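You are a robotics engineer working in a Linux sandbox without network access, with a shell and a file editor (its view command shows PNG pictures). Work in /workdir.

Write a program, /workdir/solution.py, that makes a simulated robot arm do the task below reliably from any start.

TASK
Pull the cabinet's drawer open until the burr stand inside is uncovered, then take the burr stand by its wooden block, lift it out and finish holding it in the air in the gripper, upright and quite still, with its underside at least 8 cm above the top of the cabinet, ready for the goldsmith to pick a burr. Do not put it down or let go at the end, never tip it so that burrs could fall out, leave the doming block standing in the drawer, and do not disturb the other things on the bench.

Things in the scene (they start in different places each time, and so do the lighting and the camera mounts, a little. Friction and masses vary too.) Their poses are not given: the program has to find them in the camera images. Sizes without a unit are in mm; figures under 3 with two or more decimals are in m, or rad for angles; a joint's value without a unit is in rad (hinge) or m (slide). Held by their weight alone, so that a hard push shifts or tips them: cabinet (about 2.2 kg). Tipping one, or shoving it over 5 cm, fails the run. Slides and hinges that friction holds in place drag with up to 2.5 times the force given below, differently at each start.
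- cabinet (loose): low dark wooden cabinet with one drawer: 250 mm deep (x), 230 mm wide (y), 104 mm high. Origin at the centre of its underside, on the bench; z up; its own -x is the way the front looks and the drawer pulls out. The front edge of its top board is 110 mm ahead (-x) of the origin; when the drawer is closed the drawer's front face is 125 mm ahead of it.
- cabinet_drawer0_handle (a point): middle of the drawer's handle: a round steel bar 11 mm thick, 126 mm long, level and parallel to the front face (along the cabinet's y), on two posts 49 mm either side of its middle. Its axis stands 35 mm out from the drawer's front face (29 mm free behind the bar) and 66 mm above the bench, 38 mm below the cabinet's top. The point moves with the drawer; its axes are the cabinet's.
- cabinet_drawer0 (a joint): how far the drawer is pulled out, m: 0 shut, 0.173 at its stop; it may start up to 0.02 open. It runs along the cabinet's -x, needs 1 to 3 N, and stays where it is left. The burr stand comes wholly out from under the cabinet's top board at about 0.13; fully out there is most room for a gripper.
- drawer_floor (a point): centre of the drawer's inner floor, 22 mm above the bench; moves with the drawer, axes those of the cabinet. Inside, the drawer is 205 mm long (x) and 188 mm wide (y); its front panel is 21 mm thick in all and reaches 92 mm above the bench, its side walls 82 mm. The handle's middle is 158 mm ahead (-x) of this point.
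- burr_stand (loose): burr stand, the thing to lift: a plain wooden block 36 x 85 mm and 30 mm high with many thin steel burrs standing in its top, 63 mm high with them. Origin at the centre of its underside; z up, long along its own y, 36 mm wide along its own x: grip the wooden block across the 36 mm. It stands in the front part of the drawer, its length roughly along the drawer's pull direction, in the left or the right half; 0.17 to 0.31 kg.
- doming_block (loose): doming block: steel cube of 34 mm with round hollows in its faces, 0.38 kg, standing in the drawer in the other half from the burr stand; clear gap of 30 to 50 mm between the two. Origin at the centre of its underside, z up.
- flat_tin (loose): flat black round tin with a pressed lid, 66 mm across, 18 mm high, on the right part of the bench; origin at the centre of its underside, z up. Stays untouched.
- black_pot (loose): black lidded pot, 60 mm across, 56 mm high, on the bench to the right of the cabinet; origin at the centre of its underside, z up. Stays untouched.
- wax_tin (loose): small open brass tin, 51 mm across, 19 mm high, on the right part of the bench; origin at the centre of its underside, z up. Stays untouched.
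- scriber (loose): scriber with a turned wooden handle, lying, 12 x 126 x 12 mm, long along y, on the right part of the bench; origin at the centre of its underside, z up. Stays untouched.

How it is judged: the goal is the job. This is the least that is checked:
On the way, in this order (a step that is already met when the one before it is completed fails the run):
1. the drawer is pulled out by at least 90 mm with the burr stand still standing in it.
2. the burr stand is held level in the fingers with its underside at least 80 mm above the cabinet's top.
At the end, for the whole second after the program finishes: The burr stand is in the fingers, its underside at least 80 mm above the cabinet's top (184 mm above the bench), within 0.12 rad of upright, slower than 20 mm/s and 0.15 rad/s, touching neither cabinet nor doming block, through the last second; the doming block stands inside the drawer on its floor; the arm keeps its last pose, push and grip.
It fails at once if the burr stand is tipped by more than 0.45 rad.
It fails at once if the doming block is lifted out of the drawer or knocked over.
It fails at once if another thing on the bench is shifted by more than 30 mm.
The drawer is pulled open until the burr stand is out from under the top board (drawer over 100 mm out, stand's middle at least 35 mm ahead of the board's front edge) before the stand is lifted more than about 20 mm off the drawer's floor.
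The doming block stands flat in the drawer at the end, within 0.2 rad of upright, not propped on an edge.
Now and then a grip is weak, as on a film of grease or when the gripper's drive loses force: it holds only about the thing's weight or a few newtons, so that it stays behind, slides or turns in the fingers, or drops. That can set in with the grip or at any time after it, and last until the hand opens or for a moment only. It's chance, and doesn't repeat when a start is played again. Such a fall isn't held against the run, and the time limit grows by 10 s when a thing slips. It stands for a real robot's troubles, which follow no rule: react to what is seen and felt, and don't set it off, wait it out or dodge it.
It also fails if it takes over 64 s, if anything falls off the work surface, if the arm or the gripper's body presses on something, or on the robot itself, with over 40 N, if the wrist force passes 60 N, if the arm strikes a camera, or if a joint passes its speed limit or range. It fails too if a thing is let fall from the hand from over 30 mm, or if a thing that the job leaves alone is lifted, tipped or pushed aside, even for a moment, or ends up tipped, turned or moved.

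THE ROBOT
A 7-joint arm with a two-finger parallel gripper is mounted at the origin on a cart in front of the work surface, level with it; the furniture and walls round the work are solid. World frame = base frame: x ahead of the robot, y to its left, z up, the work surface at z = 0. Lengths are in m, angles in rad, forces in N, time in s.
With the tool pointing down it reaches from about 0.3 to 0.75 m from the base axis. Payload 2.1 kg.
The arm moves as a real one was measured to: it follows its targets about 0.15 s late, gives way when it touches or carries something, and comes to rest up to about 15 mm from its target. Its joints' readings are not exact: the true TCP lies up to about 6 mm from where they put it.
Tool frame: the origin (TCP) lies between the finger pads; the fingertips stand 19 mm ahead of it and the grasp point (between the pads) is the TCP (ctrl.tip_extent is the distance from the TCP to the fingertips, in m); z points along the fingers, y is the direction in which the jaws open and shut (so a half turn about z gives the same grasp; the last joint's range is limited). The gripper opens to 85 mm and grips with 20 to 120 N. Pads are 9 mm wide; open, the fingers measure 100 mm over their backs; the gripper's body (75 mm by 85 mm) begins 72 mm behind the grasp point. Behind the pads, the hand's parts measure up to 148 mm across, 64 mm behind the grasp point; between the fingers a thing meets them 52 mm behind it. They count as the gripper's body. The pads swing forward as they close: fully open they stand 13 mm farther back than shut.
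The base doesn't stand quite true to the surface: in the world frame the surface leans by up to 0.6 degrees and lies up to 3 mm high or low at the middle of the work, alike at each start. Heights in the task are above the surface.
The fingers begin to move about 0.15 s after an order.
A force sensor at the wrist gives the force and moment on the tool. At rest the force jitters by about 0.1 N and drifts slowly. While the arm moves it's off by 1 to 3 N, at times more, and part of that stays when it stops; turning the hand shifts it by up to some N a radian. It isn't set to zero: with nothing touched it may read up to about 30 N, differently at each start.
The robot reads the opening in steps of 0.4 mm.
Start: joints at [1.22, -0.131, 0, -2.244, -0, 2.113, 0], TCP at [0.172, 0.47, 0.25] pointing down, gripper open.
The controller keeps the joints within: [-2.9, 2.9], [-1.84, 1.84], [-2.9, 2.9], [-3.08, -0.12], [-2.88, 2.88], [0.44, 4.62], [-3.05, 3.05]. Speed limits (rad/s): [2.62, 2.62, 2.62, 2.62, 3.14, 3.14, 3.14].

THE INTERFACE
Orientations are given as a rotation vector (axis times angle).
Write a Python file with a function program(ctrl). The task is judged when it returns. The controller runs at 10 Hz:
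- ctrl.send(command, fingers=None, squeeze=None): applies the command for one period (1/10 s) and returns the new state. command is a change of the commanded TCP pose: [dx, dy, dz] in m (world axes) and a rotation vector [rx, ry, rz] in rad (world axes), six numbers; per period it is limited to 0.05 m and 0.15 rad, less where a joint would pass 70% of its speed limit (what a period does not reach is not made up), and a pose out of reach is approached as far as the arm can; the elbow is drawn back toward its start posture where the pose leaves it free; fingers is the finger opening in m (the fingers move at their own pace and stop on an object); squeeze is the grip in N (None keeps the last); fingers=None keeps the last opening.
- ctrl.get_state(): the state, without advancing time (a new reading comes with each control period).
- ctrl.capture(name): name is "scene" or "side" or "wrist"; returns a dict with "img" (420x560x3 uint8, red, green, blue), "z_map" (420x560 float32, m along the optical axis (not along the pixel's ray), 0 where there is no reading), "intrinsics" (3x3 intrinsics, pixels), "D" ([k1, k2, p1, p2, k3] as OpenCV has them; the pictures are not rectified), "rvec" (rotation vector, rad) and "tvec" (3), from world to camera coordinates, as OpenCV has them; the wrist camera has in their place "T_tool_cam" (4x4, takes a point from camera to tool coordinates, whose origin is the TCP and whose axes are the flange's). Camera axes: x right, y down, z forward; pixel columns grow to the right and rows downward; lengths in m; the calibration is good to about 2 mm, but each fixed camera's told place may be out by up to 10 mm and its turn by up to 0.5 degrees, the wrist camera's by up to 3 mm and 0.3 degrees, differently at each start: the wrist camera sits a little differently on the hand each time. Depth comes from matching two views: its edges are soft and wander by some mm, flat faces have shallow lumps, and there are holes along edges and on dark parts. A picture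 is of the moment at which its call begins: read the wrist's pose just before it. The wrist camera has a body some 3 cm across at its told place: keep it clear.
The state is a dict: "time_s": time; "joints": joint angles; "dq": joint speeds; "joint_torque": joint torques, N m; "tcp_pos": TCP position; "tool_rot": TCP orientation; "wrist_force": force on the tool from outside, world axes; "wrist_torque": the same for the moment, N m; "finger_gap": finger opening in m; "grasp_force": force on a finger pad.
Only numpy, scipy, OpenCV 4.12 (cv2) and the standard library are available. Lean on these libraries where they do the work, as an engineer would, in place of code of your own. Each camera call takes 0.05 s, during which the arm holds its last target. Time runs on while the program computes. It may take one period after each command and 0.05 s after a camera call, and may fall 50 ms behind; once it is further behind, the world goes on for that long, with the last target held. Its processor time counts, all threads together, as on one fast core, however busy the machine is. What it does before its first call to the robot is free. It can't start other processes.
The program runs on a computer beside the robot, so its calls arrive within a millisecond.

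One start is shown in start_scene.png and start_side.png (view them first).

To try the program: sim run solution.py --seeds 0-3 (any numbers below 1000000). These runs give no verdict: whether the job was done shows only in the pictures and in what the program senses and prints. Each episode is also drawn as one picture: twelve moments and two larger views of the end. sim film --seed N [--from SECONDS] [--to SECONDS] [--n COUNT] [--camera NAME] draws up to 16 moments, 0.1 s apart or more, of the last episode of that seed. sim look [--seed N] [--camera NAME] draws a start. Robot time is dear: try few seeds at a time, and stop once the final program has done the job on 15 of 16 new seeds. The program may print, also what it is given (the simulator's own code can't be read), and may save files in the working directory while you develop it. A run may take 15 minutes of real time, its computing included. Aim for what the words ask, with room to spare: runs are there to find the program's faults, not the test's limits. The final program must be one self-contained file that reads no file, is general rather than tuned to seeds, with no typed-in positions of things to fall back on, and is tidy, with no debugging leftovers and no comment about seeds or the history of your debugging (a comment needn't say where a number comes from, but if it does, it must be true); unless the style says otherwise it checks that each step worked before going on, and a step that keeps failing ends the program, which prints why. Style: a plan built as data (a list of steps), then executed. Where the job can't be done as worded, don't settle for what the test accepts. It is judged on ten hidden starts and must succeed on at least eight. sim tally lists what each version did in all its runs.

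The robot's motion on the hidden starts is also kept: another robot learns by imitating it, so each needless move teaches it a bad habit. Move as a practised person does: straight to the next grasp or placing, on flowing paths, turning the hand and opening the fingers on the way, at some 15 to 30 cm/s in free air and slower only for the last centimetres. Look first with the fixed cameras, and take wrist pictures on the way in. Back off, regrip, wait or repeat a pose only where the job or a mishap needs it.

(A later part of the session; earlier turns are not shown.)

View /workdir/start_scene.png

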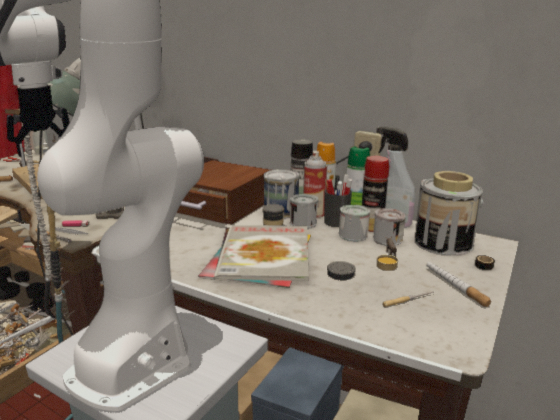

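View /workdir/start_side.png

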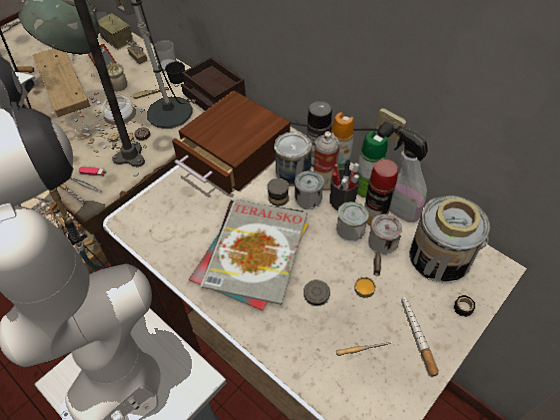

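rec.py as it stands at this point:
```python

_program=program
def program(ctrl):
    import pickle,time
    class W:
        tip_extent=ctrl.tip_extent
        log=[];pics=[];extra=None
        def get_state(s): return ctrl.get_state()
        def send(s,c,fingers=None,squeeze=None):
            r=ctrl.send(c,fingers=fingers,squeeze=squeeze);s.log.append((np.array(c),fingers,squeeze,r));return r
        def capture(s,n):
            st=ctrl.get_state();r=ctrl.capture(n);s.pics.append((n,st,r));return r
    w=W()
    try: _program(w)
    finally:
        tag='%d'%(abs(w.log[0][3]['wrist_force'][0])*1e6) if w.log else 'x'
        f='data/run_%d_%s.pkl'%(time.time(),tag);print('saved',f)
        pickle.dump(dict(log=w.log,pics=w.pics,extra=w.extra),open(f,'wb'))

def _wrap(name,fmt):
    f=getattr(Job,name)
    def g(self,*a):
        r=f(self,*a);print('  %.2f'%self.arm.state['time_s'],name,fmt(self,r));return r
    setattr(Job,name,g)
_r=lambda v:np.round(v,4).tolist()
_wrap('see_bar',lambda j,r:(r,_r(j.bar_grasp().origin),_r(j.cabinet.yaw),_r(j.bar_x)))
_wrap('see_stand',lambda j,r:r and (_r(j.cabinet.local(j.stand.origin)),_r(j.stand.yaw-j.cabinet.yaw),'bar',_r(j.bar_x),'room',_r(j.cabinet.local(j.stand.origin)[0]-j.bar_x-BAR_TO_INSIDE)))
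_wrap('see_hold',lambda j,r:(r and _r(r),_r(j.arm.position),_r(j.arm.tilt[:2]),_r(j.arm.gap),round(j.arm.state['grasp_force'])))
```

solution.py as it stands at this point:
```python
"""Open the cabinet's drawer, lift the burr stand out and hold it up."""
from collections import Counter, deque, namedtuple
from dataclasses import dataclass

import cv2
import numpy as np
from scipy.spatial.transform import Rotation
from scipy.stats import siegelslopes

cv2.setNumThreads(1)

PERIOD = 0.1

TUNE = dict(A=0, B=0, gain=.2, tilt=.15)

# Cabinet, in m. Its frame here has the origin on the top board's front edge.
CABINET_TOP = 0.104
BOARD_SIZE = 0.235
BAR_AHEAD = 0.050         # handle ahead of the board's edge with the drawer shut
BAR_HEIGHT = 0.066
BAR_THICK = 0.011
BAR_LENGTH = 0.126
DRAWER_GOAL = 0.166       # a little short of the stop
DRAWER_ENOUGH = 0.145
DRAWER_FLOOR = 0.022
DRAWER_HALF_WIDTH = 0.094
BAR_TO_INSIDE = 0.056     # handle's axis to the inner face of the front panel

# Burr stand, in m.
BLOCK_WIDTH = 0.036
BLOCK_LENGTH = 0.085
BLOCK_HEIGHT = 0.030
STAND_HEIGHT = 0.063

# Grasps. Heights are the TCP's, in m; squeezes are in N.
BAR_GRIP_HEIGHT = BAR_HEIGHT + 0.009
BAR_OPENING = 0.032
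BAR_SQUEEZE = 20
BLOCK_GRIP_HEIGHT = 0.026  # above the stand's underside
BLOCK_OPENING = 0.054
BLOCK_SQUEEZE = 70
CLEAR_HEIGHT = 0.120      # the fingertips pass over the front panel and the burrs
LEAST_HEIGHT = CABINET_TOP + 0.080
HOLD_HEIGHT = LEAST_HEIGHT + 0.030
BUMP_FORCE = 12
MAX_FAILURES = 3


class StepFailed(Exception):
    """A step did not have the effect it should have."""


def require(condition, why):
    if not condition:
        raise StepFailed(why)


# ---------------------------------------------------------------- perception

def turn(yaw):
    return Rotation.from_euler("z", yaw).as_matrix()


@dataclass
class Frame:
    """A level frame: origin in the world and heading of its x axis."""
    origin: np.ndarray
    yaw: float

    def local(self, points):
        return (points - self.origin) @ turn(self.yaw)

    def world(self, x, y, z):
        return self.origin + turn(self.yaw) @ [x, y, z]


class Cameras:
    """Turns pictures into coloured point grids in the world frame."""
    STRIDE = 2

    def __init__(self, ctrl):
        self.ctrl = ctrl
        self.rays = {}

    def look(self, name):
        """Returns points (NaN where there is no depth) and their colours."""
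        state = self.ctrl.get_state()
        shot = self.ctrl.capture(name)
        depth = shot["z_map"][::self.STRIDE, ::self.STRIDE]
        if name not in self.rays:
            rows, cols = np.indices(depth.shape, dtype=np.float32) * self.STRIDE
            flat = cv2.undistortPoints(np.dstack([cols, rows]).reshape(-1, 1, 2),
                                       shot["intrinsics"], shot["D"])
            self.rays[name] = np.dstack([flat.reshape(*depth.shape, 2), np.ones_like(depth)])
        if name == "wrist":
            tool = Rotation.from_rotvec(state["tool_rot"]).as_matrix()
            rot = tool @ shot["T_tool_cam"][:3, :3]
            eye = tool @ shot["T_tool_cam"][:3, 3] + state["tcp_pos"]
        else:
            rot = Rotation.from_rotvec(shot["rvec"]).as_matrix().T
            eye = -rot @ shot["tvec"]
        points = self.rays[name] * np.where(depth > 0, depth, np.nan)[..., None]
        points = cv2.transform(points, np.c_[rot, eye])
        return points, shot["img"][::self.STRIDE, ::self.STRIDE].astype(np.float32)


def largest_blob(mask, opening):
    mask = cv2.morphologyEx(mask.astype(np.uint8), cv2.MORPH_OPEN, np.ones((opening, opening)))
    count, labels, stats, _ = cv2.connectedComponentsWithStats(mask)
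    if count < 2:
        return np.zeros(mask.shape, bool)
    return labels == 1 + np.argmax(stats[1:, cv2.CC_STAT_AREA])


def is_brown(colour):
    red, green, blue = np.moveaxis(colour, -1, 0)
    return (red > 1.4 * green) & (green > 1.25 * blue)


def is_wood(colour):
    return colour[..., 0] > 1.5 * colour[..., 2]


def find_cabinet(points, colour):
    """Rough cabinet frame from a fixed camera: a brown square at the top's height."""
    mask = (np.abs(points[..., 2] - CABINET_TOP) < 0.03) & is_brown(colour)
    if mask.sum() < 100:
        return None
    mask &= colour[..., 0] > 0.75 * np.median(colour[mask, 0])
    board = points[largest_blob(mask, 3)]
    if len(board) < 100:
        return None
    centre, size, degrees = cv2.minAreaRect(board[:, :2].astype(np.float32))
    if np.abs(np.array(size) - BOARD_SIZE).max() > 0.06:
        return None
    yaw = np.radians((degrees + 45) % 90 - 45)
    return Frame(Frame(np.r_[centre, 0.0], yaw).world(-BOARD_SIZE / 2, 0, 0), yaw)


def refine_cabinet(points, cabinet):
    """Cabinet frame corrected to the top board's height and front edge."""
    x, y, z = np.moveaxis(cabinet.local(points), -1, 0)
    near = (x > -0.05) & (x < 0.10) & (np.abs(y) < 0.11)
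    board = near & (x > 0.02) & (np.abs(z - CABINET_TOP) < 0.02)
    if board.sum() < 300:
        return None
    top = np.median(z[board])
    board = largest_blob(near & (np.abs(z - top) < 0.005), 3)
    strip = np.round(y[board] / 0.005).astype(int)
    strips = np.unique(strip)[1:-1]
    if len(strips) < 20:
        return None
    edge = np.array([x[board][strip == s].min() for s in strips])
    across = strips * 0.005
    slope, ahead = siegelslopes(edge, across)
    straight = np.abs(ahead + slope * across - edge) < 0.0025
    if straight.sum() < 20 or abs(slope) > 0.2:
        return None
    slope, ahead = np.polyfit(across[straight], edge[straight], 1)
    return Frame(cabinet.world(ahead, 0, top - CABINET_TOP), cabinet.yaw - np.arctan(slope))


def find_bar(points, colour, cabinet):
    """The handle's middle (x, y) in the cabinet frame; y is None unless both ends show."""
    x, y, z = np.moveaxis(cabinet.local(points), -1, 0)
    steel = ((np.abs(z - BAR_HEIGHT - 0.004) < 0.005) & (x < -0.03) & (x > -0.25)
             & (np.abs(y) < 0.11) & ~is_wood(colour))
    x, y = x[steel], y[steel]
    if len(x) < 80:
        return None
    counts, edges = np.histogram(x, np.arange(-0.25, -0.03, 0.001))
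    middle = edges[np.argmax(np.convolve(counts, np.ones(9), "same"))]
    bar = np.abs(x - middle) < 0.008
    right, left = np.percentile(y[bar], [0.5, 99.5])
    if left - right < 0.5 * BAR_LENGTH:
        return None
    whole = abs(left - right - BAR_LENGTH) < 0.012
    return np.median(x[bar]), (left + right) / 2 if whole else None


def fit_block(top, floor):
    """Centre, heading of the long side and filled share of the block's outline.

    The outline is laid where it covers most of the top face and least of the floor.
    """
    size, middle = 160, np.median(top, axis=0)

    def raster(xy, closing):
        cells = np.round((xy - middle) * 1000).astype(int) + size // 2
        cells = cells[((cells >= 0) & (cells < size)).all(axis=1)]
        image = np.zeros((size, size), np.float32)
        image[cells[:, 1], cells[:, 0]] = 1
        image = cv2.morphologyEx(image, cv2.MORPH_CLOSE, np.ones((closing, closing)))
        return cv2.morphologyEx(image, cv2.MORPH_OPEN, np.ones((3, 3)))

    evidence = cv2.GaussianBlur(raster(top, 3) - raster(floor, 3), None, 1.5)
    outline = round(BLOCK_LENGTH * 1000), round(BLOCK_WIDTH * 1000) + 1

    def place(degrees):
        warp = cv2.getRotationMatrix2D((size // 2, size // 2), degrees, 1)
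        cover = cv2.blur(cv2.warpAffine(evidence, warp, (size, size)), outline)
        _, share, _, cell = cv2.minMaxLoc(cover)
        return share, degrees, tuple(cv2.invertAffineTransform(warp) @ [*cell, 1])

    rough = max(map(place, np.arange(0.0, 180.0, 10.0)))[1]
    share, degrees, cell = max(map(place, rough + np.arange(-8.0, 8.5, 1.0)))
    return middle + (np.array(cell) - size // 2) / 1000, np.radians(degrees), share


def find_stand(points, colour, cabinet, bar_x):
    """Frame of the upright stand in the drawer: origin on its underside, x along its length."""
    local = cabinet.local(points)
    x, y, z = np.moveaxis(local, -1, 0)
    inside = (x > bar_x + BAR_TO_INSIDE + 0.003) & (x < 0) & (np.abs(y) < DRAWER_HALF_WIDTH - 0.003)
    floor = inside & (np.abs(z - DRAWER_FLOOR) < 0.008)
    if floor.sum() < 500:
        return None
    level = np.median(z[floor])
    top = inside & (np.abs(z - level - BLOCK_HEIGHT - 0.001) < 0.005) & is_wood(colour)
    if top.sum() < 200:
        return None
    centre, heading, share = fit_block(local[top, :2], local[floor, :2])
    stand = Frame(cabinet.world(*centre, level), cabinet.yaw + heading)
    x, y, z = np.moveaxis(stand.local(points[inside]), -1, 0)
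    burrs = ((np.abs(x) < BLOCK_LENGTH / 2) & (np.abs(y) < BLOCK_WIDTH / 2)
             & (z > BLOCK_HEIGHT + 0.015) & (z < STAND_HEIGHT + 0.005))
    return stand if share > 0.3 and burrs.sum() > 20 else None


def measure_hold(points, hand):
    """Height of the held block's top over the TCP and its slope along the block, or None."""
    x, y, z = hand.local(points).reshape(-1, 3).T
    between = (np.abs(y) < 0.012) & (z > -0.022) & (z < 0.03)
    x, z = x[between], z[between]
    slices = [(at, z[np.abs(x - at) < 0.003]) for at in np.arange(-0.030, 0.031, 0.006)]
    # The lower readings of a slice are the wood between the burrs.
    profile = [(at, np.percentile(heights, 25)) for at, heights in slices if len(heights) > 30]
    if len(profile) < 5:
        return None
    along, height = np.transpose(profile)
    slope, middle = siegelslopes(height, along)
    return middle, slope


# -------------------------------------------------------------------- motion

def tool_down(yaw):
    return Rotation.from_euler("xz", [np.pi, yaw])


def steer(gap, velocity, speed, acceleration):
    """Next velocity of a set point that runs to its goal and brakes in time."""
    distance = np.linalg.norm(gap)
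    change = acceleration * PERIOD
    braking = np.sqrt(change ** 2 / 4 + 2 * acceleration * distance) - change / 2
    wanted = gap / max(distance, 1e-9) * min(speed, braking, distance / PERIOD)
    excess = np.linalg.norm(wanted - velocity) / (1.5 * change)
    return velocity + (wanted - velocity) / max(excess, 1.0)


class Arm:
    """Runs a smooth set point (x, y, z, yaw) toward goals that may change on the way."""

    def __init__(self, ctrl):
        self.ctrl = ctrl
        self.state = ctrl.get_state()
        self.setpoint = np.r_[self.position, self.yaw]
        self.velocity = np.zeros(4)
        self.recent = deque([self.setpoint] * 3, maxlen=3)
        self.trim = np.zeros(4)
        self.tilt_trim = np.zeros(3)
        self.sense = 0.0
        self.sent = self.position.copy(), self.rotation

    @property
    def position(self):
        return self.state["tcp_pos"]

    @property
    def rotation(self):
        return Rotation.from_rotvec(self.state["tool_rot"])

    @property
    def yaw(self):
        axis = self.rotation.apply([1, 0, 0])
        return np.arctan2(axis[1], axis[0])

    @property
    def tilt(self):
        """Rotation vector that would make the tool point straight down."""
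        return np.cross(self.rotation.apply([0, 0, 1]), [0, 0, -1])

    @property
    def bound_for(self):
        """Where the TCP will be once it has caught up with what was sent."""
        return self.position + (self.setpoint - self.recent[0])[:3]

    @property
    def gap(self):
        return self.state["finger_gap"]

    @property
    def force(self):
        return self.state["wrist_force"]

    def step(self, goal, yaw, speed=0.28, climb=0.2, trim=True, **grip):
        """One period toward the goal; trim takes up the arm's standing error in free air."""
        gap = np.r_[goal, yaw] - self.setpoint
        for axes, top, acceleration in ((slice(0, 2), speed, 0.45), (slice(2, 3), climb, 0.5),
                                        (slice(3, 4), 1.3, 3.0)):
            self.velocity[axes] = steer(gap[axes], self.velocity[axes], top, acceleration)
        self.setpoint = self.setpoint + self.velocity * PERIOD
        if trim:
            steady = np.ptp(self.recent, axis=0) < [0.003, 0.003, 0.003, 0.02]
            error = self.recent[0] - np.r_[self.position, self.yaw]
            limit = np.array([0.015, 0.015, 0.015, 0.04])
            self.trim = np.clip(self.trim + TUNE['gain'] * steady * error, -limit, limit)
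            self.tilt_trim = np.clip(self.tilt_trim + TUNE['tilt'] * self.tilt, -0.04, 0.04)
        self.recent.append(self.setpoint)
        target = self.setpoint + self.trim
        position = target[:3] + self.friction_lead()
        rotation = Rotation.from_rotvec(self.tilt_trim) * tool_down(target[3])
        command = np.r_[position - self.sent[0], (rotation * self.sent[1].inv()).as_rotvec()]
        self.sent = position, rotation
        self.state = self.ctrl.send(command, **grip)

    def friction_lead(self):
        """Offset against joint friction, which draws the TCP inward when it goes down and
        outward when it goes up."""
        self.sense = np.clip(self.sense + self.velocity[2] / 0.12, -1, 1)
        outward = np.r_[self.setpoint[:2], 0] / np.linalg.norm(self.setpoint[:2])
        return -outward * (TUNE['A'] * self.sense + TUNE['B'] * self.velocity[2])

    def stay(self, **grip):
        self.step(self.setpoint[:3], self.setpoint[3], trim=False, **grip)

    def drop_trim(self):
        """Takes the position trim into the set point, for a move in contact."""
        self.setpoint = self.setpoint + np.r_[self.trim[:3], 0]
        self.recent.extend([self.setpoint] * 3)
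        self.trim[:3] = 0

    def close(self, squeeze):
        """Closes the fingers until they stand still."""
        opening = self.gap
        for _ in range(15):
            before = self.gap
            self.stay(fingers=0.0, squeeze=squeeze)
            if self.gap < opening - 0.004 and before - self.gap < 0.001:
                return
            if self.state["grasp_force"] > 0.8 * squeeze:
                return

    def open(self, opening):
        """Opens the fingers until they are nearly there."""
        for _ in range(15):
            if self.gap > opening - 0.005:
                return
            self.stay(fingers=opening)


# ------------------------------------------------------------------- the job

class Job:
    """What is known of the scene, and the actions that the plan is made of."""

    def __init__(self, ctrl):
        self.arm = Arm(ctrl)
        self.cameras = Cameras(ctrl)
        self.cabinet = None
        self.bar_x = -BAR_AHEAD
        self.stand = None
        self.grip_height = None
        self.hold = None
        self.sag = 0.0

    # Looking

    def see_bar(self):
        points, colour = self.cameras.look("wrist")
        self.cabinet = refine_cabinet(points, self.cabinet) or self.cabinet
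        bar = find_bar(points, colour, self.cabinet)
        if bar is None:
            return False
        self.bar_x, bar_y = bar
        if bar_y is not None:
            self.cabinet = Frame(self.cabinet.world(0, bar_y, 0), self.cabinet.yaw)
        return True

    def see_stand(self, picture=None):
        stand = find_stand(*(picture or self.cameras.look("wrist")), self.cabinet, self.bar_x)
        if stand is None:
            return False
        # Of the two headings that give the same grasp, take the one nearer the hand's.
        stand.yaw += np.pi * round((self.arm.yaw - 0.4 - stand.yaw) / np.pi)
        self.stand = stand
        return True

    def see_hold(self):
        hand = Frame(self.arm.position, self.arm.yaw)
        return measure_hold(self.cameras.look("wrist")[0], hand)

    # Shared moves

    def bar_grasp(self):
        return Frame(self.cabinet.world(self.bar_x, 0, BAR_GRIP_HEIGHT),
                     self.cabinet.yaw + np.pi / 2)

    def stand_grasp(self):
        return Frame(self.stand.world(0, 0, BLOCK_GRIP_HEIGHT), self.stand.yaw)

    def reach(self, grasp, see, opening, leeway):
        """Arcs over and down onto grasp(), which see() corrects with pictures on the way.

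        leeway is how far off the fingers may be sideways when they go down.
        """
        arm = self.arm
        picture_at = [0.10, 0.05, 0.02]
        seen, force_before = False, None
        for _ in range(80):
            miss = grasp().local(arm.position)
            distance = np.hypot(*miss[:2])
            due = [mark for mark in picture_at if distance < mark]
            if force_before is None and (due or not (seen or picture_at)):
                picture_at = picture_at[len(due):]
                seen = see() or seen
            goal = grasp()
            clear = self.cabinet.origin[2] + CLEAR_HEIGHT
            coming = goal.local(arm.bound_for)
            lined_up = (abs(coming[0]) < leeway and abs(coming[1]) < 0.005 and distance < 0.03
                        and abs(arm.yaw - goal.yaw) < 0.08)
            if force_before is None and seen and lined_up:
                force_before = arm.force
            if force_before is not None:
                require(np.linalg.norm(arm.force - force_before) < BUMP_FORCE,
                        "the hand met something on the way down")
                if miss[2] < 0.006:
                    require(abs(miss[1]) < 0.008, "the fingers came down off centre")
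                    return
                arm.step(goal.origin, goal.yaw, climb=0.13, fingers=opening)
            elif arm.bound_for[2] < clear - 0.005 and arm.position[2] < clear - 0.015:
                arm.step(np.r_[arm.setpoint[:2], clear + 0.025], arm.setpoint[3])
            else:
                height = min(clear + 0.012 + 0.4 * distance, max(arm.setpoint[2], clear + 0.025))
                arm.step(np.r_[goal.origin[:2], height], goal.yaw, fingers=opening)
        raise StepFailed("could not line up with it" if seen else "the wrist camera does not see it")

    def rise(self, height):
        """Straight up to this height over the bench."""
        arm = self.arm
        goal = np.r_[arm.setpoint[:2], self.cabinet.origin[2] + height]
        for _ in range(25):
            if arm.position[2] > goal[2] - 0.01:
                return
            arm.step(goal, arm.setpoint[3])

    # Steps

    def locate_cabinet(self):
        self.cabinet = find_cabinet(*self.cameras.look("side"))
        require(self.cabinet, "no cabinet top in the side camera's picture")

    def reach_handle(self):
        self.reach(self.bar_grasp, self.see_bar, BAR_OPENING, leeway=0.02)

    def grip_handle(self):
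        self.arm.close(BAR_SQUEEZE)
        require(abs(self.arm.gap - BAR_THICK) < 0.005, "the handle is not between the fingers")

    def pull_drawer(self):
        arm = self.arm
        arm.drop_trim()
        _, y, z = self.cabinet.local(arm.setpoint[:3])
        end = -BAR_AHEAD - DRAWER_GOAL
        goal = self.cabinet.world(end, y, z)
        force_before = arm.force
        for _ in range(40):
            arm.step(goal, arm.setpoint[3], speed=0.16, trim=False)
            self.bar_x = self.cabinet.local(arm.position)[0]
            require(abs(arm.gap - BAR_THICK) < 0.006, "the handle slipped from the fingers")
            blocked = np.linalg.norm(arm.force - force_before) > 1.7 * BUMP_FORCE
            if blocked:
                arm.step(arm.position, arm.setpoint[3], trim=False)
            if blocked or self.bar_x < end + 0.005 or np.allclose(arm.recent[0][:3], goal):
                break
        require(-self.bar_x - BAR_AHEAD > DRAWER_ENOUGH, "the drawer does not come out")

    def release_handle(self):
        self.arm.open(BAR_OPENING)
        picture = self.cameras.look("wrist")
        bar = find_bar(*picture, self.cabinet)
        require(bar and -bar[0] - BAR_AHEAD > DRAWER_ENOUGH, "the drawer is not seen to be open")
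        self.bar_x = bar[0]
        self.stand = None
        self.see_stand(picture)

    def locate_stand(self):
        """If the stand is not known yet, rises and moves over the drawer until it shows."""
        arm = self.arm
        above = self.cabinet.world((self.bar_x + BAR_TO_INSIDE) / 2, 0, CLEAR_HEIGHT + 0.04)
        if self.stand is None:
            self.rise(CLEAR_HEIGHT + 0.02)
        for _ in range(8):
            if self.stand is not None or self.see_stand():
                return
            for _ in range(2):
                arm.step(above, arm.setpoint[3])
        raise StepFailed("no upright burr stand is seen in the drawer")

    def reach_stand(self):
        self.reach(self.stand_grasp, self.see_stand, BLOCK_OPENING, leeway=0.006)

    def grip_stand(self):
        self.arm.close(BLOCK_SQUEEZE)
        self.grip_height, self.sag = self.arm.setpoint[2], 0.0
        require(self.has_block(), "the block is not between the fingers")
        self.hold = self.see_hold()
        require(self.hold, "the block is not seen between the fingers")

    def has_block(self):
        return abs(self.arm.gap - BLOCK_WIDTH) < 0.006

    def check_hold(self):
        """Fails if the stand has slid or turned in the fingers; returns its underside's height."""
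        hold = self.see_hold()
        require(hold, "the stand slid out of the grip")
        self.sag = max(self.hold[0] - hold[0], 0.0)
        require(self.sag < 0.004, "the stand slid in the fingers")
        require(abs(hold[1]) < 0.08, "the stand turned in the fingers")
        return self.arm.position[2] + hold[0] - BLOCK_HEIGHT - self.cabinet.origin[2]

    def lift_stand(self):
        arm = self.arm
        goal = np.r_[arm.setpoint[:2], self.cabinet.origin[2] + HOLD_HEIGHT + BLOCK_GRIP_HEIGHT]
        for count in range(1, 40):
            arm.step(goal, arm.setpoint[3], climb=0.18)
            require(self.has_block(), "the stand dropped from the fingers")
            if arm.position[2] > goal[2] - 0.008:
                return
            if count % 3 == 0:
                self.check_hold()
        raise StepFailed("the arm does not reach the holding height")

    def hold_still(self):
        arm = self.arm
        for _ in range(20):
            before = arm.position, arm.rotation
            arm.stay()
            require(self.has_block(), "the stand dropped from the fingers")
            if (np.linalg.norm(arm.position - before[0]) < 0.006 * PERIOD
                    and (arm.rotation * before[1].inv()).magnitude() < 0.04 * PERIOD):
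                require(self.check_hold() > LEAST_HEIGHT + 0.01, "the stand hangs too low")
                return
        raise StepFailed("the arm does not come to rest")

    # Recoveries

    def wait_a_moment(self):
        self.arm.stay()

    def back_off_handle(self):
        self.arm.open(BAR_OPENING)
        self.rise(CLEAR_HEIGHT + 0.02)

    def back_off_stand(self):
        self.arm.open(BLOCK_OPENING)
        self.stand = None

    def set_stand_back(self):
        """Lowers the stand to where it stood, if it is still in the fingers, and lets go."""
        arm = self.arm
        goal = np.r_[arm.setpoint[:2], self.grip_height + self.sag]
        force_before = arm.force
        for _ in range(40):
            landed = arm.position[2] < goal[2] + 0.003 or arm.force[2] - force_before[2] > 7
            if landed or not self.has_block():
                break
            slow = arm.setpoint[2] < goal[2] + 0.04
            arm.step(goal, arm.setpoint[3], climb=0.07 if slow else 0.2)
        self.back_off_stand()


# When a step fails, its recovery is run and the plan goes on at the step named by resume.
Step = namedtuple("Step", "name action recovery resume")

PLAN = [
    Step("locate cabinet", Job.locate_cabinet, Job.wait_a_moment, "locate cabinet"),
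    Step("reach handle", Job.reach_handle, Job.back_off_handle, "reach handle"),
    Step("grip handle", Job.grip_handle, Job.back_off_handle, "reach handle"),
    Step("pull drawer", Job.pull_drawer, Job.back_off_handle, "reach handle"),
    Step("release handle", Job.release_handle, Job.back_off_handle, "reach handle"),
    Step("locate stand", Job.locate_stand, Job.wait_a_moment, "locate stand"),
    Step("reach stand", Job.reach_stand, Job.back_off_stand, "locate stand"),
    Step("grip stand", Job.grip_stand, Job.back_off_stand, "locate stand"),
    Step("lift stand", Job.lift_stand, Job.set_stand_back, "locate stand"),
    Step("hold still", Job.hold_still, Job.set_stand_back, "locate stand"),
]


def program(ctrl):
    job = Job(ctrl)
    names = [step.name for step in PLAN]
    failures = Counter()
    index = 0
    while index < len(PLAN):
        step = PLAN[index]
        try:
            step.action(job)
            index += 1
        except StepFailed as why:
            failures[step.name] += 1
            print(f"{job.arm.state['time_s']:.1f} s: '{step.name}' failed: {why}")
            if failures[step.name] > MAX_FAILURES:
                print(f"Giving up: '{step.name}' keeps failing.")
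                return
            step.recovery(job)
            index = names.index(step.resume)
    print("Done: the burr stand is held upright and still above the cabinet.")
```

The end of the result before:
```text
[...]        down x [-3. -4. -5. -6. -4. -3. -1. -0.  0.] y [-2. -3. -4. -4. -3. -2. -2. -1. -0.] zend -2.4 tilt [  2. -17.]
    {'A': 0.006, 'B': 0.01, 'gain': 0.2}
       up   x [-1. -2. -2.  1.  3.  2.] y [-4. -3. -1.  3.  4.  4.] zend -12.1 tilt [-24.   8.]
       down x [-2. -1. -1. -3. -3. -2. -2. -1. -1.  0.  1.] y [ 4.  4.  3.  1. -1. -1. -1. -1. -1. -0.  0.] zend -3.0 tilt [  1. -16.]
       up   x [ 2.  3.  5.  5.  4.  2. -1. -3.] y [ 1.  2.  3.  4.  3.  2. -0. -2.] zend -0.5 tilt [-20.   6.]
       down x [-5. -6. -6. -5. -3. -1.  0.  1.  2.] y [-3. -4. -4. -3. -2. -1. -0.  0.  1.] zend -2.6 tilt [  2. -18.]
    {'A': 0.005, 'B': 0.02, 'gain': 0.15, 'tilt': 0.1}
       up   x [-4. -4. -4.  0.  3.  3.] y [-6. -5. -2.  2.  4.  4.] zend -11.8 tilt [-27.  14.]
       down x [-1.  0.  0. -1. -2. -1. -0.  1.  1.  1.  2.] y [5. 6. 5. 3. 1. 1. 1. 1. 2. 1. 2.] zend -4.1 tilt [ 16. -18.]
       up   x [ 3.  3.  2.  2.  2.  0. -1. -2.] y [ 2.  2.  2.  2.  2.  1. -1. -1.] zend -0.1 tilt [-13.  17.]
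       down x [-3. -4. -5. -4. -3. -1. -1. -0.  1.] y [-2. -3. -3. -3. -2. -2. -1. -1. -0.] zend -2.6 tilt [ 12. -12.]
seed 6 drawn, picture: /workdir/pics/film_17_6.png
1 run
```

```bash
cd /workdir; python3 - <<'E'
s=open('solution.py').read()
def rep(a,b):
    global s
    assert a in s,a
    s=s.replace(a,b)
def between(a,b,new):
    global s
    i=s.index(a);j=s.index(b,i);s=s[:i]+new+s[j:]
rep("TUNE = dict(A=0, B=0, gain=.2, tilt=.15)\n\n","")
rep("(TUNE['A'] * self.sense + TUNE['B'] * self.velocity[2])","(0.005 * self.sense + 0.02 * self.velocity[2])")
rep("        self.tilt_trim = np.zeros(3)\n","")
between("    @property\n    def tilt","    @property\n    def bound_for","")
between("        if trim:\n","        command =",'''        if trim:
            steady = np.ptp(self.recent, axis=0) < [0.003, 0.003, 0.003, 0.02]
            error = self.recent[0] - np.r_[self.position, self.yaw]
            limit = np.array([0.012, 0.012, 0.0, 0.04])
            self.trim = np.clip(self.trim + 0.15 * steady * error, -limit, limit)
        self.recent.append(self.setpoint)
        target = self.setpoint + self.trim
        position, rotation = target[:3] + self.friction_lead(), tool_down(target[3])
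''')
between("    def drop_trim","    def open(",'''    def drop_offsets(self):
        """Takes trim and lead into the set point, for a level move in contact."""
        self.setpoint = np.r_[self.sent[0], self.setpoint[3]]
        self.recent.extend([self.setpoint] * 3)
        self.trim[:3], self.velocity[:], self.sense = 0.0, 0.0, 0.0

    def close(self, squeeze):
        """Closes the fingers until they have the squeeze or stand still."""
        opening = self.gap
        for _ in range(15):
            before = self.gap
            self.stay(fingers=0.0, squeeze=squeeze)
            stopped = self.gap < opening - 0.004 and before - self.gap < 0.001
            if stopped or self.grip_force > 0.9 * squeeze:
                return

''')
rep('''    @property
    def force(self):''','''    @property
    def grip_force(self):
        return self.state["grasp_force"]

    @property
    def force(self):''')
rep("arm.drop_trim()","arm.drop_offsets()")
rep("BLOCK_OPENING = 0.054","BLOCK_OPENING = 0.060")
rep("BUMP_FORCE = 12\n","BUMP_FORCE = 8\nPULL_FORCE = 18\n")
rep("> 1.7 * BUMP_FORCE","> PULL_FORCE")
between("    def reach(self","    def rise(",'''    def travel(self, grasp, see, opening, leeway):
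        """Arcs to above grasp(), which see() corrects with pictures on the way.

        Returns as soon as the hand can go on down; leeway is how far off it may then be
        along the thing.
        """
        arm = self.arm
        picture_at = [0.10, 0.05, 0.02]
        seen = False
        for _ in range(60):
            distance = np.hypot(*grasp().local(arm.position)[:2])
            due = [mark for mark in picture_at if distance < mark]
            if due or not (seen or picture_at):
                picture_at = picture_at[len(due):]
                seen = see() or seen
            goal = grasp()
            along, across, above = np.abs(goal.local(arm.bound_for))
            astride = above < 0.015 and across < 0.009 and along < 0.02
            lined_up = across < 0.005 and along < leeway and distance < 0.03
            if seen and (astride or lined_up) and abs(arm.yaw - goal.yaw) < 0.08:
                return
            if self.in_the_clear():
                clear = self.cabinet.origin[2] + CLEAR_HEIGHT
                height = min(clear + 0.012 + 0.4 * distance, max(arm.setpoint[2], clear + 0.025))
                arm.step(np.r_[goal.origin[:2], height], goal.yaw, fingers=opening)
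            else:
                self.step_up()
        raise StepFailed("could not line up with it" if seen else "the wrist camera does not see it")

    def descend(self, grasp, opening, leeway):
        """Down onto the grasp, only while the fingers are centred on it and meet nothing."""
        arm = self.arm
        force_before = arm.force
        for _ in range(40):
            along, across, above = grasp.local(arm.position)
            if above < 0.006 and abs(across) < 0.005 and abs(along) < leeway:
                return
            require(np.linalg.norm(arm.force - force_before) < BUMP_FORCE,
                    "the hand met something on the way down")
            off_centre = abs(across) > 0.006 and 0.015 < above < 0.075
            height = arm.setpoint[2] if off_centre else grasp.origin[2]
            arm.step(np.r_[grasp.origin[:2], height], grasp.yaw, climb=0.13, fingers=opening)
        raise StepFailed("the hand does not arrive at the grasp")

    def reach(self, grasp, see, opening, leeway):
        self.travel(grasp, see, opening, leeway)
        self.descend(grasp(), opening, leeway)

    def in_the_clear(self):
        """Whether the hand is high enough to start moving sideways."""
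        clear = self.cabinet.origin[2] + CLEAR_HEIGHT
        return self.arm.position[2] > clear - 0.025 and self.arm.bound_for[2] > clear

    def step_up(self):
        arm = self.arm
        height = self.cabinet.origin[2] + CLEAR_HEIGHT + 0.025
        arm.step(np.r_[arm.setpoint[:2], height], arm.setpoint[3])

''')
between("    def rise(","    # Steps",'''    def rise(self):
        for _ in range(20):
            if self.in_the_clear():
                return
            self.step_up()

''')
rep("        self.rise(CLEAR_HEIGHT + 0.02)\n\n    def back_off_stand","        self.rise()\n\n    def back_off_stand")
between("    def release_handle","    def reach_stand",'''    def release_handle(self):
        self.arm.open(BAR_OPENING)
        self.rise()
        bar = find_bar(*self.cameras.look("wrist"), self.cabinet)
        require(bar, "the handle is not seen after the pull")
        self.bar_x = bar[0]
        require(-self.bar_x - BAR_AHEAD > DRAWER_ENOUGH, "the drawer is not far enough out")

    def locate_stand(self):
        """Looks for the stand, moving up and over the drawer until it shows."""
        arm = self.arm
        above = self.cabinet.world((self.bar_x + BAR_TO_INSIDE) / 2, 0, CLEAR_HEIGHT + 0.025)
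        for _ in range(6):
            if self.in_the_clear():
                arm.step(above, arm.setpoint[3])
            if self.see_stand():
                return
            self.rise()
        raise StepFailed("no upright burr stand is seen in the drawer")

''')
rep('''    def see_stand(self, picture=None):
        stand = find_stand(*(picture or self.cameras.look("wrist")), self.cabinet, self.bar_x)''','''    def see_stand(self):
        stand = find_stand(*self.cameras.look("wrist"), self.cabinet, self.bar_x)''')
rep('''        require(self.has_block(), "the block is not between the fingers")
''','''        self.check_grip()
''')
rep('''    def check_hold(self):''','''    def check_grip(self):
        require(self.has_block(), "the block is not between the fingers")
        require(self.arm.grip_force > 0.6 * BLOCK_SQUEEZE, "the grip is weak")

    def check_hold(self):''')
rep('''require(self.has_block(), "the stand dropped from the fingers")''','self.check_grip()')
rep("arm.step(goal, arm.setpoint[3], climb=0.18)","arm.step(goal, arm.setpoint[3], climb=0.05 if count <= 3 else 0.18)")
rep('''        self.arm.open(BLOCK_OPENING)
        self.stand = None
''','''        self.arm.open(BLOCK_OPENING)

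    def back_off_bump(self):
        self.rise()
''')
rep('Job.reach_stand, Job.back_off_stand','Job.reach_stand, Job.rise')
rep('''
    def back_off_bump(self):
        self.rise()
''','')
between("    def set_stand_back","# When a step",'''    def set_stand_back(self):
        """Lowers the stand to where it stood, if it is still in the fingers, and lets go."""
        arm = self.arm
        arm.velocity[:] = 0.0
        goal = np.r_[arm.setpoint[:2], self.grip_height + self.sag]
        force_before = arm.force
        for _ in range(40):
            landed = (arm.bound_for[2] < goal[2] + 0.003 and arm.position[2] < goal[2] + 0.006
                      or arm.force[2] - force_before[2] > BUMP_FORCE)
            if landed or not self.has_block():
                break
            slow = arm.setpoint[2] < goal[2] + 0.04
            arm.step(goal, arm.setpoint[3], climb=0.08 if slow else 0.22)
        arm.velocity[:] = 0.0
        self.release_stand()


''')
s=s.replace("back_off_stand","release_stand")
open('solution.py','w').write(s)
r=open('rec.py').read()
r=r.replace("_r(j.arm.tilt[:2])","_r(j.arm.rotation.apply([0,0,1])[:2])").replace("pics=w.pics,","pics=w.pics[:36],")
r+='''
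_d=Job.descend
def _desc(self,g,*a):
    E=[];st=self.arm.step
    def step(*x,**k):
        st(*x,**k);m=g.local(self.arm.position)*1000;E.append('%d:%+.0f'%(m[2],m[1]))
    self.arm.step=step
    try: _d(self,g,*a)
    finally:
        del self.arm.step;print('  descend',' '.join(E),'along %.0f'%(g.local(self.arm.position)[0]*1000))
Job.descend=_desc
'''
open('rec.py','w').write(r)
E
mv data/run* old/; cat solution.py rec.py > dev.py; sim run dev.py --seeds 4,7,8,9
```

```text
seed 4: ran (11.2 s)
  peaks (forces smoothed over 0.04 s; joint_speed as a share of its limit): {'wrist_N': 7.38, 'joint_speed': 0.27}
  printed:
      1.45 see_bar (True, [0.554, 0.3594, 0.0746], -0.1446, -0.0565)
      1.70 see_bar (True, [0.5542, 0.3581, 0.0744], -0.1466, -0.0562)
      1.85 see_bar (True, [0.5548, 0.3583, 0.0744], -0.1519, -0.0555)
      descend 59:-1 54:-0 45:-0 31:-0 16:-1 4:-2 along 1
      5.35 see_stand ([-0.0819, -0.0368, 0.0217], 1.6057, 'bar', -0.2159, 'room', 0.078)
      5.80 see_stand ([-0.0817, -0.0365, 0.0217], 1.5708, 'bar', -0.2159, 'room', 0.0782)
      6.05 see_stand ([-0.0819, -0.037, 0.0214], 1.5708, 'bar', -0.2159, 'room', 0.078)
      6.30 see_stand ([-0.0818, -0.0377, 0.0212], 1.5708, 'bar', -0.2159, 'room', 0.0781)
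      descend 88:+1 83:+0 73:+0 59:+1 43:+0 29:-0 17:-0 6:-0 0:-0 along -1
      7.85 see_hold ([0.0032, 0.0038], [0.5255, 0.3261, 0.0475], [-0.0026, -0.0157], 0.0331, 73)
      8.20 see_hold ([0.0033, 0.0095], [0.5256, 0.3265, 0.0482], [-0.0028, -0.0136], 0.0331, 73)
      8.55 see_hold ([0.0032, 0.0204], [0.5253, 0.3275, 0.0723], [0.0129, 0.0009], 0.0331, 72)
      8.90 see_hold ([0.0032, 0.0343], [0.5205, 0.3258, 0.1328], [0.0143, 0.0112], 0.0331, 72)
      9.25 see_hold ([0.0033, 0.0414], [0.5183, 0.3249, 0.1855], [0.0133, 0.0179], 0.0331, 72)
      9.60 see_hold ([0.0032, 0.0417], [0.5199, 0.3255, 0.2299], [0.011, 0.0211], 0.0331, 72)
      9.85 see_hold ([0.0032, 0.0398], [0.5209, 0.3254, 0.2352], [0.0081, 0.02], 0.0331, 72)
    Done: the burr stand is held upright and still above the cabinet.
    saved data/run_1799219920_13477655.pkl
seed 7: ran (10.8 s)
  peaks (forces smoothed over 0.04 s; joint_speed as a share of its limit): {'wrist_N': 6.86, 'joint_speed': 0.31}
  printed:
      1.45 see_bar (True, [0.5424, 0.3546, 0.0771], -0.0922, -0.0566)
      1.60 see_bar (True, [0.5425, 0.3541, 0.0772], -0.0881, -0.0564)
      1.85 see_bar (True, [0.5427, 0.3542, 0.077], -0.0905, -0.0562)
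      descend 75:+2 67:-2 56:-3 42:-3 27:-2 14:-2 4:-1 along -0
      5.15 see_stand ([-0.088, -0.0351, 0.0219], 1.6406, 'bar', -0.2151, 'room', 0.0711)
      5.60 see_stand ([-0.0887, -0.0349, 0.0219], 1.6581, 'bar', -0.2151, 'room', 0.0704)
      5.75 see_stand ([-0.0879, -0.0355, 0.0218], 1.6406, 'bar', -0.2151, 'room', 0.0712)
      6.10 see_stand ([-0.089, -0.0367, 0.0216], 1.6406, 'bar', -0.2151, 'room', 0.0701)
      descend 95:+1 89:-0 79:+0 65:+0 50:-0 36:-0 23:-0 12:-1 3:-1 along -2
      7.45 see_hold ([0.0037, 0.01], [0.5093, 0.3209, 0.0503], [-0.0023, -0.0173], 0.0331, 73)
      7.80 see_hold ([0.0037, 0.009], [0.5094, 0.3213, 0.0509], [-0.0025, -0.015], 0.0331, 73)
      8.15 see_hold ([0.0037, 0.0268], [0.5089, 0.3225, 0.0752], [0.013, -0.0002], 0.0331, 73)
      8.50 see_hold ([0.0037, 0.0345], [0.504, 0.3209, 0.1356], [0.0141, 0.0107], 0.0331, 73)
      8.85 see_hold ([0.0037, 0.0435], [0.5021, 0.3203, 0.1884], [0.0129, 0.0178], 0.0331, 73)
      9.20 see_hold ([0.0037, 0.0477], [0.5038, 0.3209, 0.2326], [0.0106, 0.0212], 0.0331, 73)
      9.45 see_hold ([0.0037, 0.0452], [0.5048, 0.3208, 0.2377], [0.0077, 0.0199], 0.0331, 73)
    Done: the burr stand is held upright and still above the cabinet.
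    saved data/run_1799219920_3146075.pkl
seed 8: ran (11.9 s)
  peaks (forces smoothed over 0.04 s; joint_speed as a share of its limit): {'wrist_N': 7.66, 'joint_speed': 0.44}
  printed:
      1.45 see_bar (True, [0.5121, 0.332, 0.0774], 0.0535, -0.0678)
      1.60 see_bar (True, [0.5131, 0.3319, 0.0774], 0.0561, -0.0672)
      1.75 see_bar (True, [0.5132, 0.3322, 0.0773], 0.058, -0.067)
      descend 65:-3 54:-2 42:-1 28:-1 14:-1 4:-1 along -1
      5.15 see_stand ([-0.0768, 0.0447, 0.0221], 1.4312, 'bar', -0.2147, 'room', 0.0819)
      5.70 see_stand ([-0.0762, 0.0443, 0.0222], 1.4486, 'bar', -0.2147, 'room', 0.0825)
      5.85 see_stand ([-0.0769, 0.0447, 0.0222], 1.4486, 'bar', -0.2147, 'room', 0.0818)
      descend 95:+16 95:+8 88:+2 72:-0 56:+0 41:+0 29:+0 18:+0 7:+0 0:+0 along -1
      7.40 see_hold ([0.0034, 0.0056], [0.5024, 0.3771, 0.051], [-0.0049, -0.0125], 0.0331, 73)
    7.7 s: 'lift stand' failed: the grip is weak
      8.05 see_stand ([-0.0759, 0.045, 0.0217], 1.4312, 'bar', -0.2147, 'room', 0.0828)
      8.05 see_stand ([-0.076, 0.0447, 0.0217], 1.4312, 'bar', -0.2147, 'room', 0.0827)
      descend  along 2
      8.55 see_hold ([0.0015, 0.0055], [0.5026, 0.3785, 0.0528], [-0.0056, -0.0064], 0.0328, 72)
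      8.90 see_hold ([0.0019, 0.011], [0.5022, 0.3784, 0.0536], [-0.0058, -0.0053], 0.0328, 72)
      9.25 see_hold ([0.0016, 0.0153], [0.501, 0.3779, 0.0792], [0.0085, 0.009], 0.0328, 72)
      9.60 see_hold ([0.0015, 0.0266], [0.4971, 0.3757, 0.1389], [0.0102, 0.0173], 0.0328, 72)
      9.95 see_hold ([0.0016, 0.0246], [0.4961, 0.3749, 0.1919], [0.0103, 0.0212], 0.0328, 72)
      10.30 see_hold ([0.0016, 0.0294], [0.4981, 0.3757, 0.2338], [0.0086, 0.0221], 0.0328, 72)
      10.55 see_hold ([0.0018, 0.0272], [0.4987, 0.3756, 0.2381], [0.0062, 0.0204], 0.0328, 72)
    Done: the burr stand is held upright and still above the cabinet.
    saved data/run_1799219938_404667.pkl
seed 9: ran (11.0 s)
  peaks (forces smoothed over 0.04 s; joint_speed as a share of its limit): {'wrist_N': 7.54, 'joint_speed': 0.38}
  printed:
      1.45 see_bar (True, [0.5308, 0.3345, 0.0782], -0.0226, -0.0613)
      1.60 see_bar (True, [0.5313, 0.3353, 0.0782], -0.022, -0.0609)
      1.85 see_bar (True, [0.5317, 0.3352, 0.078], -0.019, -0.061)
      descend 74:-1 67:-4 55:-4 41:-2 26:-1 13:-0 3:-0 along -0
      5.15 see_stand ([-0.0801, -0.0348, 0.0221], 1.5359, 'bar', -0.2146, 'room', 0.0786)
      5.60 see_stand ([-0.0792, -0.0341, 0.022], 1.5359, 'bar', -0.2146, 'room', 0.0795)
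      5.85 see_stand ([-0.0794, -0.0344, 0.0218], 1.5359, 'bar', -0.2146, 'room', 0.0792)
      6.10 see_stand ([-0.0801, -0.0347, 0.0217], 1.5359, 'bar', -0.2146, 'room', 0.0785)
      descend 88:+2 83:+1 72:+1 58:+1 43:+0 29:-0 16:-1 6:-1 0:-1 along -1
      7.65 see_hold ([0.0035, 0.0072], [0.5145, 0.3017, 0.0512], [-0.0033, -0.0176], 0.0331, 73)
      8.00 see_hold ([0.0034, 0.0053], [0.5145, 0.3021, 0.0517], [-0.0036, -0.0153], 0.0331, 73)
      8.35 see_hold ([0.0035, 0.0259], [0.5137, 0.3031, 0.0758], [0.0121, -0.0007], 0.0331, 73)
      8.70 see_hold ([0.0034, 0.0357], [0.5089, 0.3016, 0.1363], [0.0136, 0.0109], 0.0331, 73)
      9.05 see_hold ([0.0035, 0.0484], [0.5071, 0.301, 0.1891], [0.0124, 0.0182], 0.0331, 73)
      9.40 see_hold ([0.0035, 0.054], [0.5088, 0.3015, 0.2332], [0.0101, 0.0219], 0.0331, 73)
      9.65 see_hold ([0.0034, 0.0506], [0.5098, 0.3014, 0.2383], [0.0071, 0.0207], 0.0331, 73)
    Done: the burr stand is held upright and still above the cabinet.
    saved data/run_1799219932_6120458.pkl
seed 4 drawn, picture: /workdir/pics/film_21_4.png
seed 7 drawn, picture: /workdir/pics/film_21_7.png
seed 8 drawn, picture: /workdir/pics/film_21_8.png
seed 9 drawn, picture: /workdir/pics/film_21_9.png
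4 run
```

```bash
cd /workdir; python3 - <<'E'
s=open('solution.py').read()
def rep(a,b):
    global s
    assert a in s,a
    s=s.replace(a,b)
rep('''def tool_down(yaw):
    return Rotation.from_euler("xz", [np.pi, yaw])


''','')
rep('''        position, rotation = target[:3] + self.friction_lead(), tool_down(target[3])
''','''        position = target[:3] + self.friction_lead()
        rotation = Rotation.from_euler("xyz", [np.pi, self.pitch, target[3]])
''')
rep("        self.sense = 0.0\n","        self.sense = 0.0      # +1 after going up, -1 after going down\n        self.pitch = 0.0      # lean about the jaws' axis, to level what is held\n")
rep('''"""Fails if the stand has slid or turned in the fingers; returns its underside's height."""''','''"""Fails if the stand has slid or turned; returns its underside's height and its slope."""''')
rep("- BLOCK_HEIGHT - self.cabinet.origin[2]\n","- BLOCK_HEIGHT - self.cabinet.origin[2], hold[1]\n")
rep('''                self.check_hold()
''','''                _, slope = self.check_hold()
                arm.pitch = np.clip(arm.pitch + 0.5 * slope, -0.04, 0.04)
''')
rep("self.check_hold() > LEAST","self.check_hold()[0] > LEAST")
rep('''        arm.velocity[:] = 0.0
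        goal =''','''        arm.velocity[:], arm.pitch = 0.0, 0.0
        goal =''')
rep("climb=0.05 if count <= 3","climb=0.07 if count <= 3")
rep('''            distance = np.hypot(*grasp().local(arm.position)[:2])
''','''            goal = grasp()
            distance = np.hypot(*goal.local(arm.position)[:2]) + 0.1 * abs(arm.yaw - goal.yaw)
''')
rep('''                seen = see() or seen
            goal = grasp()
''','''                seen = see() or seen
                goal = grasp()
''')
open('solution.py','w').write(s)
E
cat > inj.py <<'E'

_p2=program
def program(ctrl):
    # faults: 1 fingers spring open mid-pull; 2 stand left behind at lift start; 3 weak force reading high up
    class I:
        tip_extent=ctrl.tip_extent;n={};f=None
        get_state=lambda s:ctrl.get_state()
        capture=lambda s,n:ctrl.capture(n)
        def send(s,c,fingers=None,squeeze=None):
            st=ctrl.get_state();p=st['tcp_pos']
            if fingers: s.f=None
            if 1 not in s.n and st['finger_gap']<.012 and p[0]<.46: s.n[1]=1;fingers=.03
            blk=.03<st['finger_gap']<.036 and st['grasp_force']>50
            if 2 not in s.n and blk and p[2]>.06: s.n[2]=1;fingers=.042
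            r=dict(ctrl.send(c,fingers=fingers,squeeze=squeeze))
            if 2 in s.n and 3 not in s.n and blk and p[2]>.19: s.n[3]=1;r['grasp_force']=10
            return r
    _p2(I())
E
cat solution.py rec.py inj.py > dev2.py; sim run dev2.py --seeds 1,5
```

```text
seed 1: ran (21.05 s)
  peaks (forces smoothed over 0.04 s; joint_speed as a share of its limit): {'wrist_N': 18.53, 'joint_speed': 0.47}
  printed:
      1.45 see_bar (True, [0.5361, 0.3255, 0.0775], 0.1017, -0.0568)
      1.60 see_bar (True, [0.5364, 0.3259, 0.0774], 0.106, -0.0565)
      descend 93:+17 83:+9 68:+3 53:-0 39:-1 27:-1 15:-1 5:-1 along 1
    4.0 s: 'pull drawer' failed: the handle slipped from the fingers
      4.45 see_bar (True, [0.3923, 0.3106, 0.0774], 0.106, -0.2014)
      4.60 see_bar (True, [0.3918, 0.3122, 0.0774], 0.106, -0.2017)
      descend 64:+11 65:+8 66:+7 66:+6 66:+6 66:+5 64:+4 57:+3 44:+0 28:-2 13:-3 2:-3 along -1
      7.60 see_stand ([-0.0918, -0.0353, 0.0219], 1.5708, 'bar', -0.2112, 'room', 0.0634)
      8.05 see_stand ([-0.0925, -0.0361, 0.0219], 1.5708, 'bar', -0.2112, 'room', 0.0627)
      8.30 see_stand ([-0.092, -0.0359, 0.0217], 1.5708, 'bar', -0.2112, 'room', 0.0631)
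      descend 97:+12 95:+6 87:+2 73:+2 58:+1 43:+1 30:+0 18:-0 7:-0 0:-0 along -1
      9.85 see_hold ([0.0034, 0.007], [0.507, 0.2888, 0.0505], [-0.0046, -0.0168], 0.0331, 73)
      10.20 see_hold ([0.0035, 0.0199], [0.5076, 0.2895, 0.0529], [-0.0022, -0.0133], 0.0331, 73)
    10.6 s: 'lift stand' failed: the grip is weak
      11.45 see_stand ([-0.0749, -0.0324, 0.0209], 1.501, 'bar', -0.2112, 'room', 0.0803)
      11.45 see_stand ([-0.0745, -0.0322, 0.0208], 1.501, 'bar', -0.2112, 'room', 0.0807)
      12.55 see_stand ([-0.0984, -0.0287, 0.0213], 1.501, 'bar', -0.2112, 'room', 0.0568)
      descend 88:-11 84:-5 79:+1 71:+3 57:+3 42:+3 27:+2 15:+2 4:+1 along 1
      14.10 see_hold ([0.0045, 0.0066], [0.4981, 0.2957, 0.0494], [-0.0152, -0.0033], 0.0331, 74)
      14.45 see_hold ([0.0045, 0.0136], [0.4983, 0.2958, 0.0522], [-0.0121, -0.0013], 0.0331, 73)
      14.80 see_hold ([0.0043, 0.025], [0.4972, 0.2956, 0.0852], [0.0061, 0.0113], 0.0331, 73)
      15.15 see_hold ([0.0044, 0.0191], [0.4932, 0.2929, 0.1436], [0.0081, 0.0089], 0.0331, 73)
      15.50 see_hold ([0.0043, 0.0065], [0.4946, 0.2928, 0.1969], [0.0081, 0.0018], 0.0331, 73)
    15.7 s: 'lift stand' failed: the grip is weak
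      17.25 see_stand ([-0.0973, -0.0313, 0.0211], 1.4835, 'bar', -0.2112, 'room', 0.0579)
      17.25 see_stand ([-0.0976, -0.0316, 0.0211], 1.501, 'bar', -0.2112, 'room', 0.0576)
      descend  along 2
      17.75 see_hold ([0.0036, 0.009], [0.4998, 0.2941, 0.0504], [-0.0094, -0.0136], 0.0331, 73)
      18.10 see_hold ([0.0035, 0.0038], [0.4995, 0.2941, 0.0526], [-0.0072, -0.012], 0.0331, 73)
      18.45 see_hold ([0.0035, 0.0218], [0.4981, 0.2946, 0.0853], [0.0134, 0.0018], 0.0331, 73)
      18.80 see_hold ([0.0035, 0.0291], [0.4931, 0.2935, 0.1438], [0.0142, 0.0041], 0.0331, 73)
      19.15 see_hold ([0.0034, 0.0303], [0.493, 0.2953, 0.1972], [0.0094, 0.0022], 0.0331, 73)
      19.70 see_hold ([0.0034, 0.0138], [0.4952, 0.2954, 0.2389], [0.005, -0.0108], 0.0331, 73)
    Done: the burr stand is held upright and still above the cabinet.
    saved data/run_1799220029_1810471.pkl
seed 5: ran (22.8 s)
  peaks (forces smoothed over 0.04 s; joint_speed as a share of its limit): {'wrist_N': 17.42, 'joint_speed': 0.32}
  printed:
      1.45 see_bar (True, [0.5552, 0.3432, 0.0771], -0.0832, -0.0509)
      1.70 see_bar (True, [0.5562, 0.3431, 0.0769], -0.081, -0.0508)
      descend 82:+11 74:+5 61:+0 47:-1 33:-1 20:-1 8:-1 1:-1 along 1
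    4.2 s: 'pull drawer' failed: the handle slipped from the fingers
      4.65 see_bar (True, [0.4013, 0.3556, 0.0769], -0.081, -0.2062)
      descend 63:+8 64:+5 63:+3 61:+4 54:+5 41:+3 25:+1 11:+0 1:-1 along -1
      7.45 see_stand ([-0.0922, 0.0465, 0.0219], 1.4137, 'bar', -0.2139, 'room', 0.0657)
      7.90 see_stand ([-0.0915, 0.0471, 0.022], 1.4137, 'bar', -0.2139, 'room', 0.0664)
      8.15 see_stand ([-0.0922, 0.0471, 0.022], 1.4312, 'bar', -0.2139, 'room', 0.0657)
      descend 96:+11 95:+5 87:+2 72:+1 56:+1 42:+0 29:+0 18:+0 7:+0 0:+0 along -1
      9.70 see_hold ([0.0024, 0.0053], [0.5204, 0.3945, 0.0506], [-0.0069, -0.0086], 0.0331, 73)
      10.05 see_hold ([0.0024, 0.0102], [0.5208, 0.395, 0.0524], [-0.0057, -0.0061], 0.0331, 73)
    10.4 s: 'lift stand' failed: the grip is weak
      11.40 see_stand ([-0.0815, 0.0485, 0.0185], 1.3439, 'bar', -0.2139, 'room', 0.0763)
      11.40 see_stand ([-0.079, 0.0488, 0.0194], 1.3614, 'bar', -0.2139, 'room', 0.0789)
      11.60 see_stand ([-0.078, 0.051, 0.0209], 1.3788, 'bar', -0.2139, 'room', 0.0799)
      descend 97:+11 92:+7 82:+4 67:+3 51:+2 37:+1 25:+1 15:+0 11:+1 9:+2 9:+2 along -1
    13.4 s: 'reach stand' failed: the hand met something on the way down
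      14.15 see_stand ([-0.0987, 0.0569, 0.0215], 1.309, 'bar', -0.2139, 'room', 0.0591)
      14.15 see_stand ([-0.0984, 0.0568, 0.0215], 1.309, 'bar', -0.2139, 'room', 0.0595)
      descend 90:-9 89:-0 84:+3 71:+3 55:+2 40:+1 26:+0 14:-0 5:-0 along 2
      15.85 see_hold ([0.0039, 0.0086], [0.5152, 0.4051, 0.0491], [-0.0151, -0.0045], 0.0331, 74)
      16.20 see_hold ([0.0039, 0.015], [0.5149, 0.4048, 0.0512], [-0.0137, -0.0035], 0.0331, 73)
      16.55 see_hold ([0.0039, 0.0328], [0.5141, 0.4044, 0.0846], [0.0029, 0.0106], 0.0331, 73)
      16.90 see_hold ([0.0039, 0.0236], [0.5094, 0.401, 0.1427], [-0.0029, 0.0061], 0.0331, 73)
      17.25 see_hold ([0.0038, 0.0115], [0.5104, 0.401, 0.1959], [-0.0076, -0.0022], 0.0331, 73)
    17.4 s: 'lift stand' failed: the grip is weak
      19.00 see_stand ([-0.0998, 0.0546, 0.0211], 1.309, 'bar', -0.2139, 'room', 0.0581)
      19.00 see_stand ([-0.0999, 0.0552, 0.0211], 1.3265, 'bar', -0.2139, 'room', 0.058)
      descend  along 2
      19.50 see_hold ([0.0032, 0.006], [0.5156, 0.4033, 0.0498], [-0.011, -0.0097], 0.0331, 73)
      19.85 see_hold ([0.0032, 0.0159], [0.5152, 0.403, 0.0517], [-0.01, -0.0089], 0.0331, 73)
      20.20 see_hold ([0.0032, 0.0352], [0.5142, 0.4036, 0.0847], [0.0064, 0.0056], 0.0331, 73)
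      20.55 see_hold ([0.0032, 0.0316], [0.5086, 0.4016, 0.1428], [-0.001, 0.0019], 0.0331, 73)
      20.90 see_hold ([0.0032, 0.0177], [0.5087, 0.403, 0.196], [-0.0091, -0.0056], 0.0331, 73)
      21.45 see_hold ([0.0031, 0.0102], [0.5107, 0.4044, 0.2374], [-0.0134, -0.0104], 0.0331, 73)
    Done: the burr stand is held upright and still above the cabinet.
    saved data/run_1799220034_2501638.pkl
seed 1 drawn, picture: /workdir/pics/film_23_1.png
seed 5 drawn, picture: /workdir/pics/film_23_5.png
2 run
```

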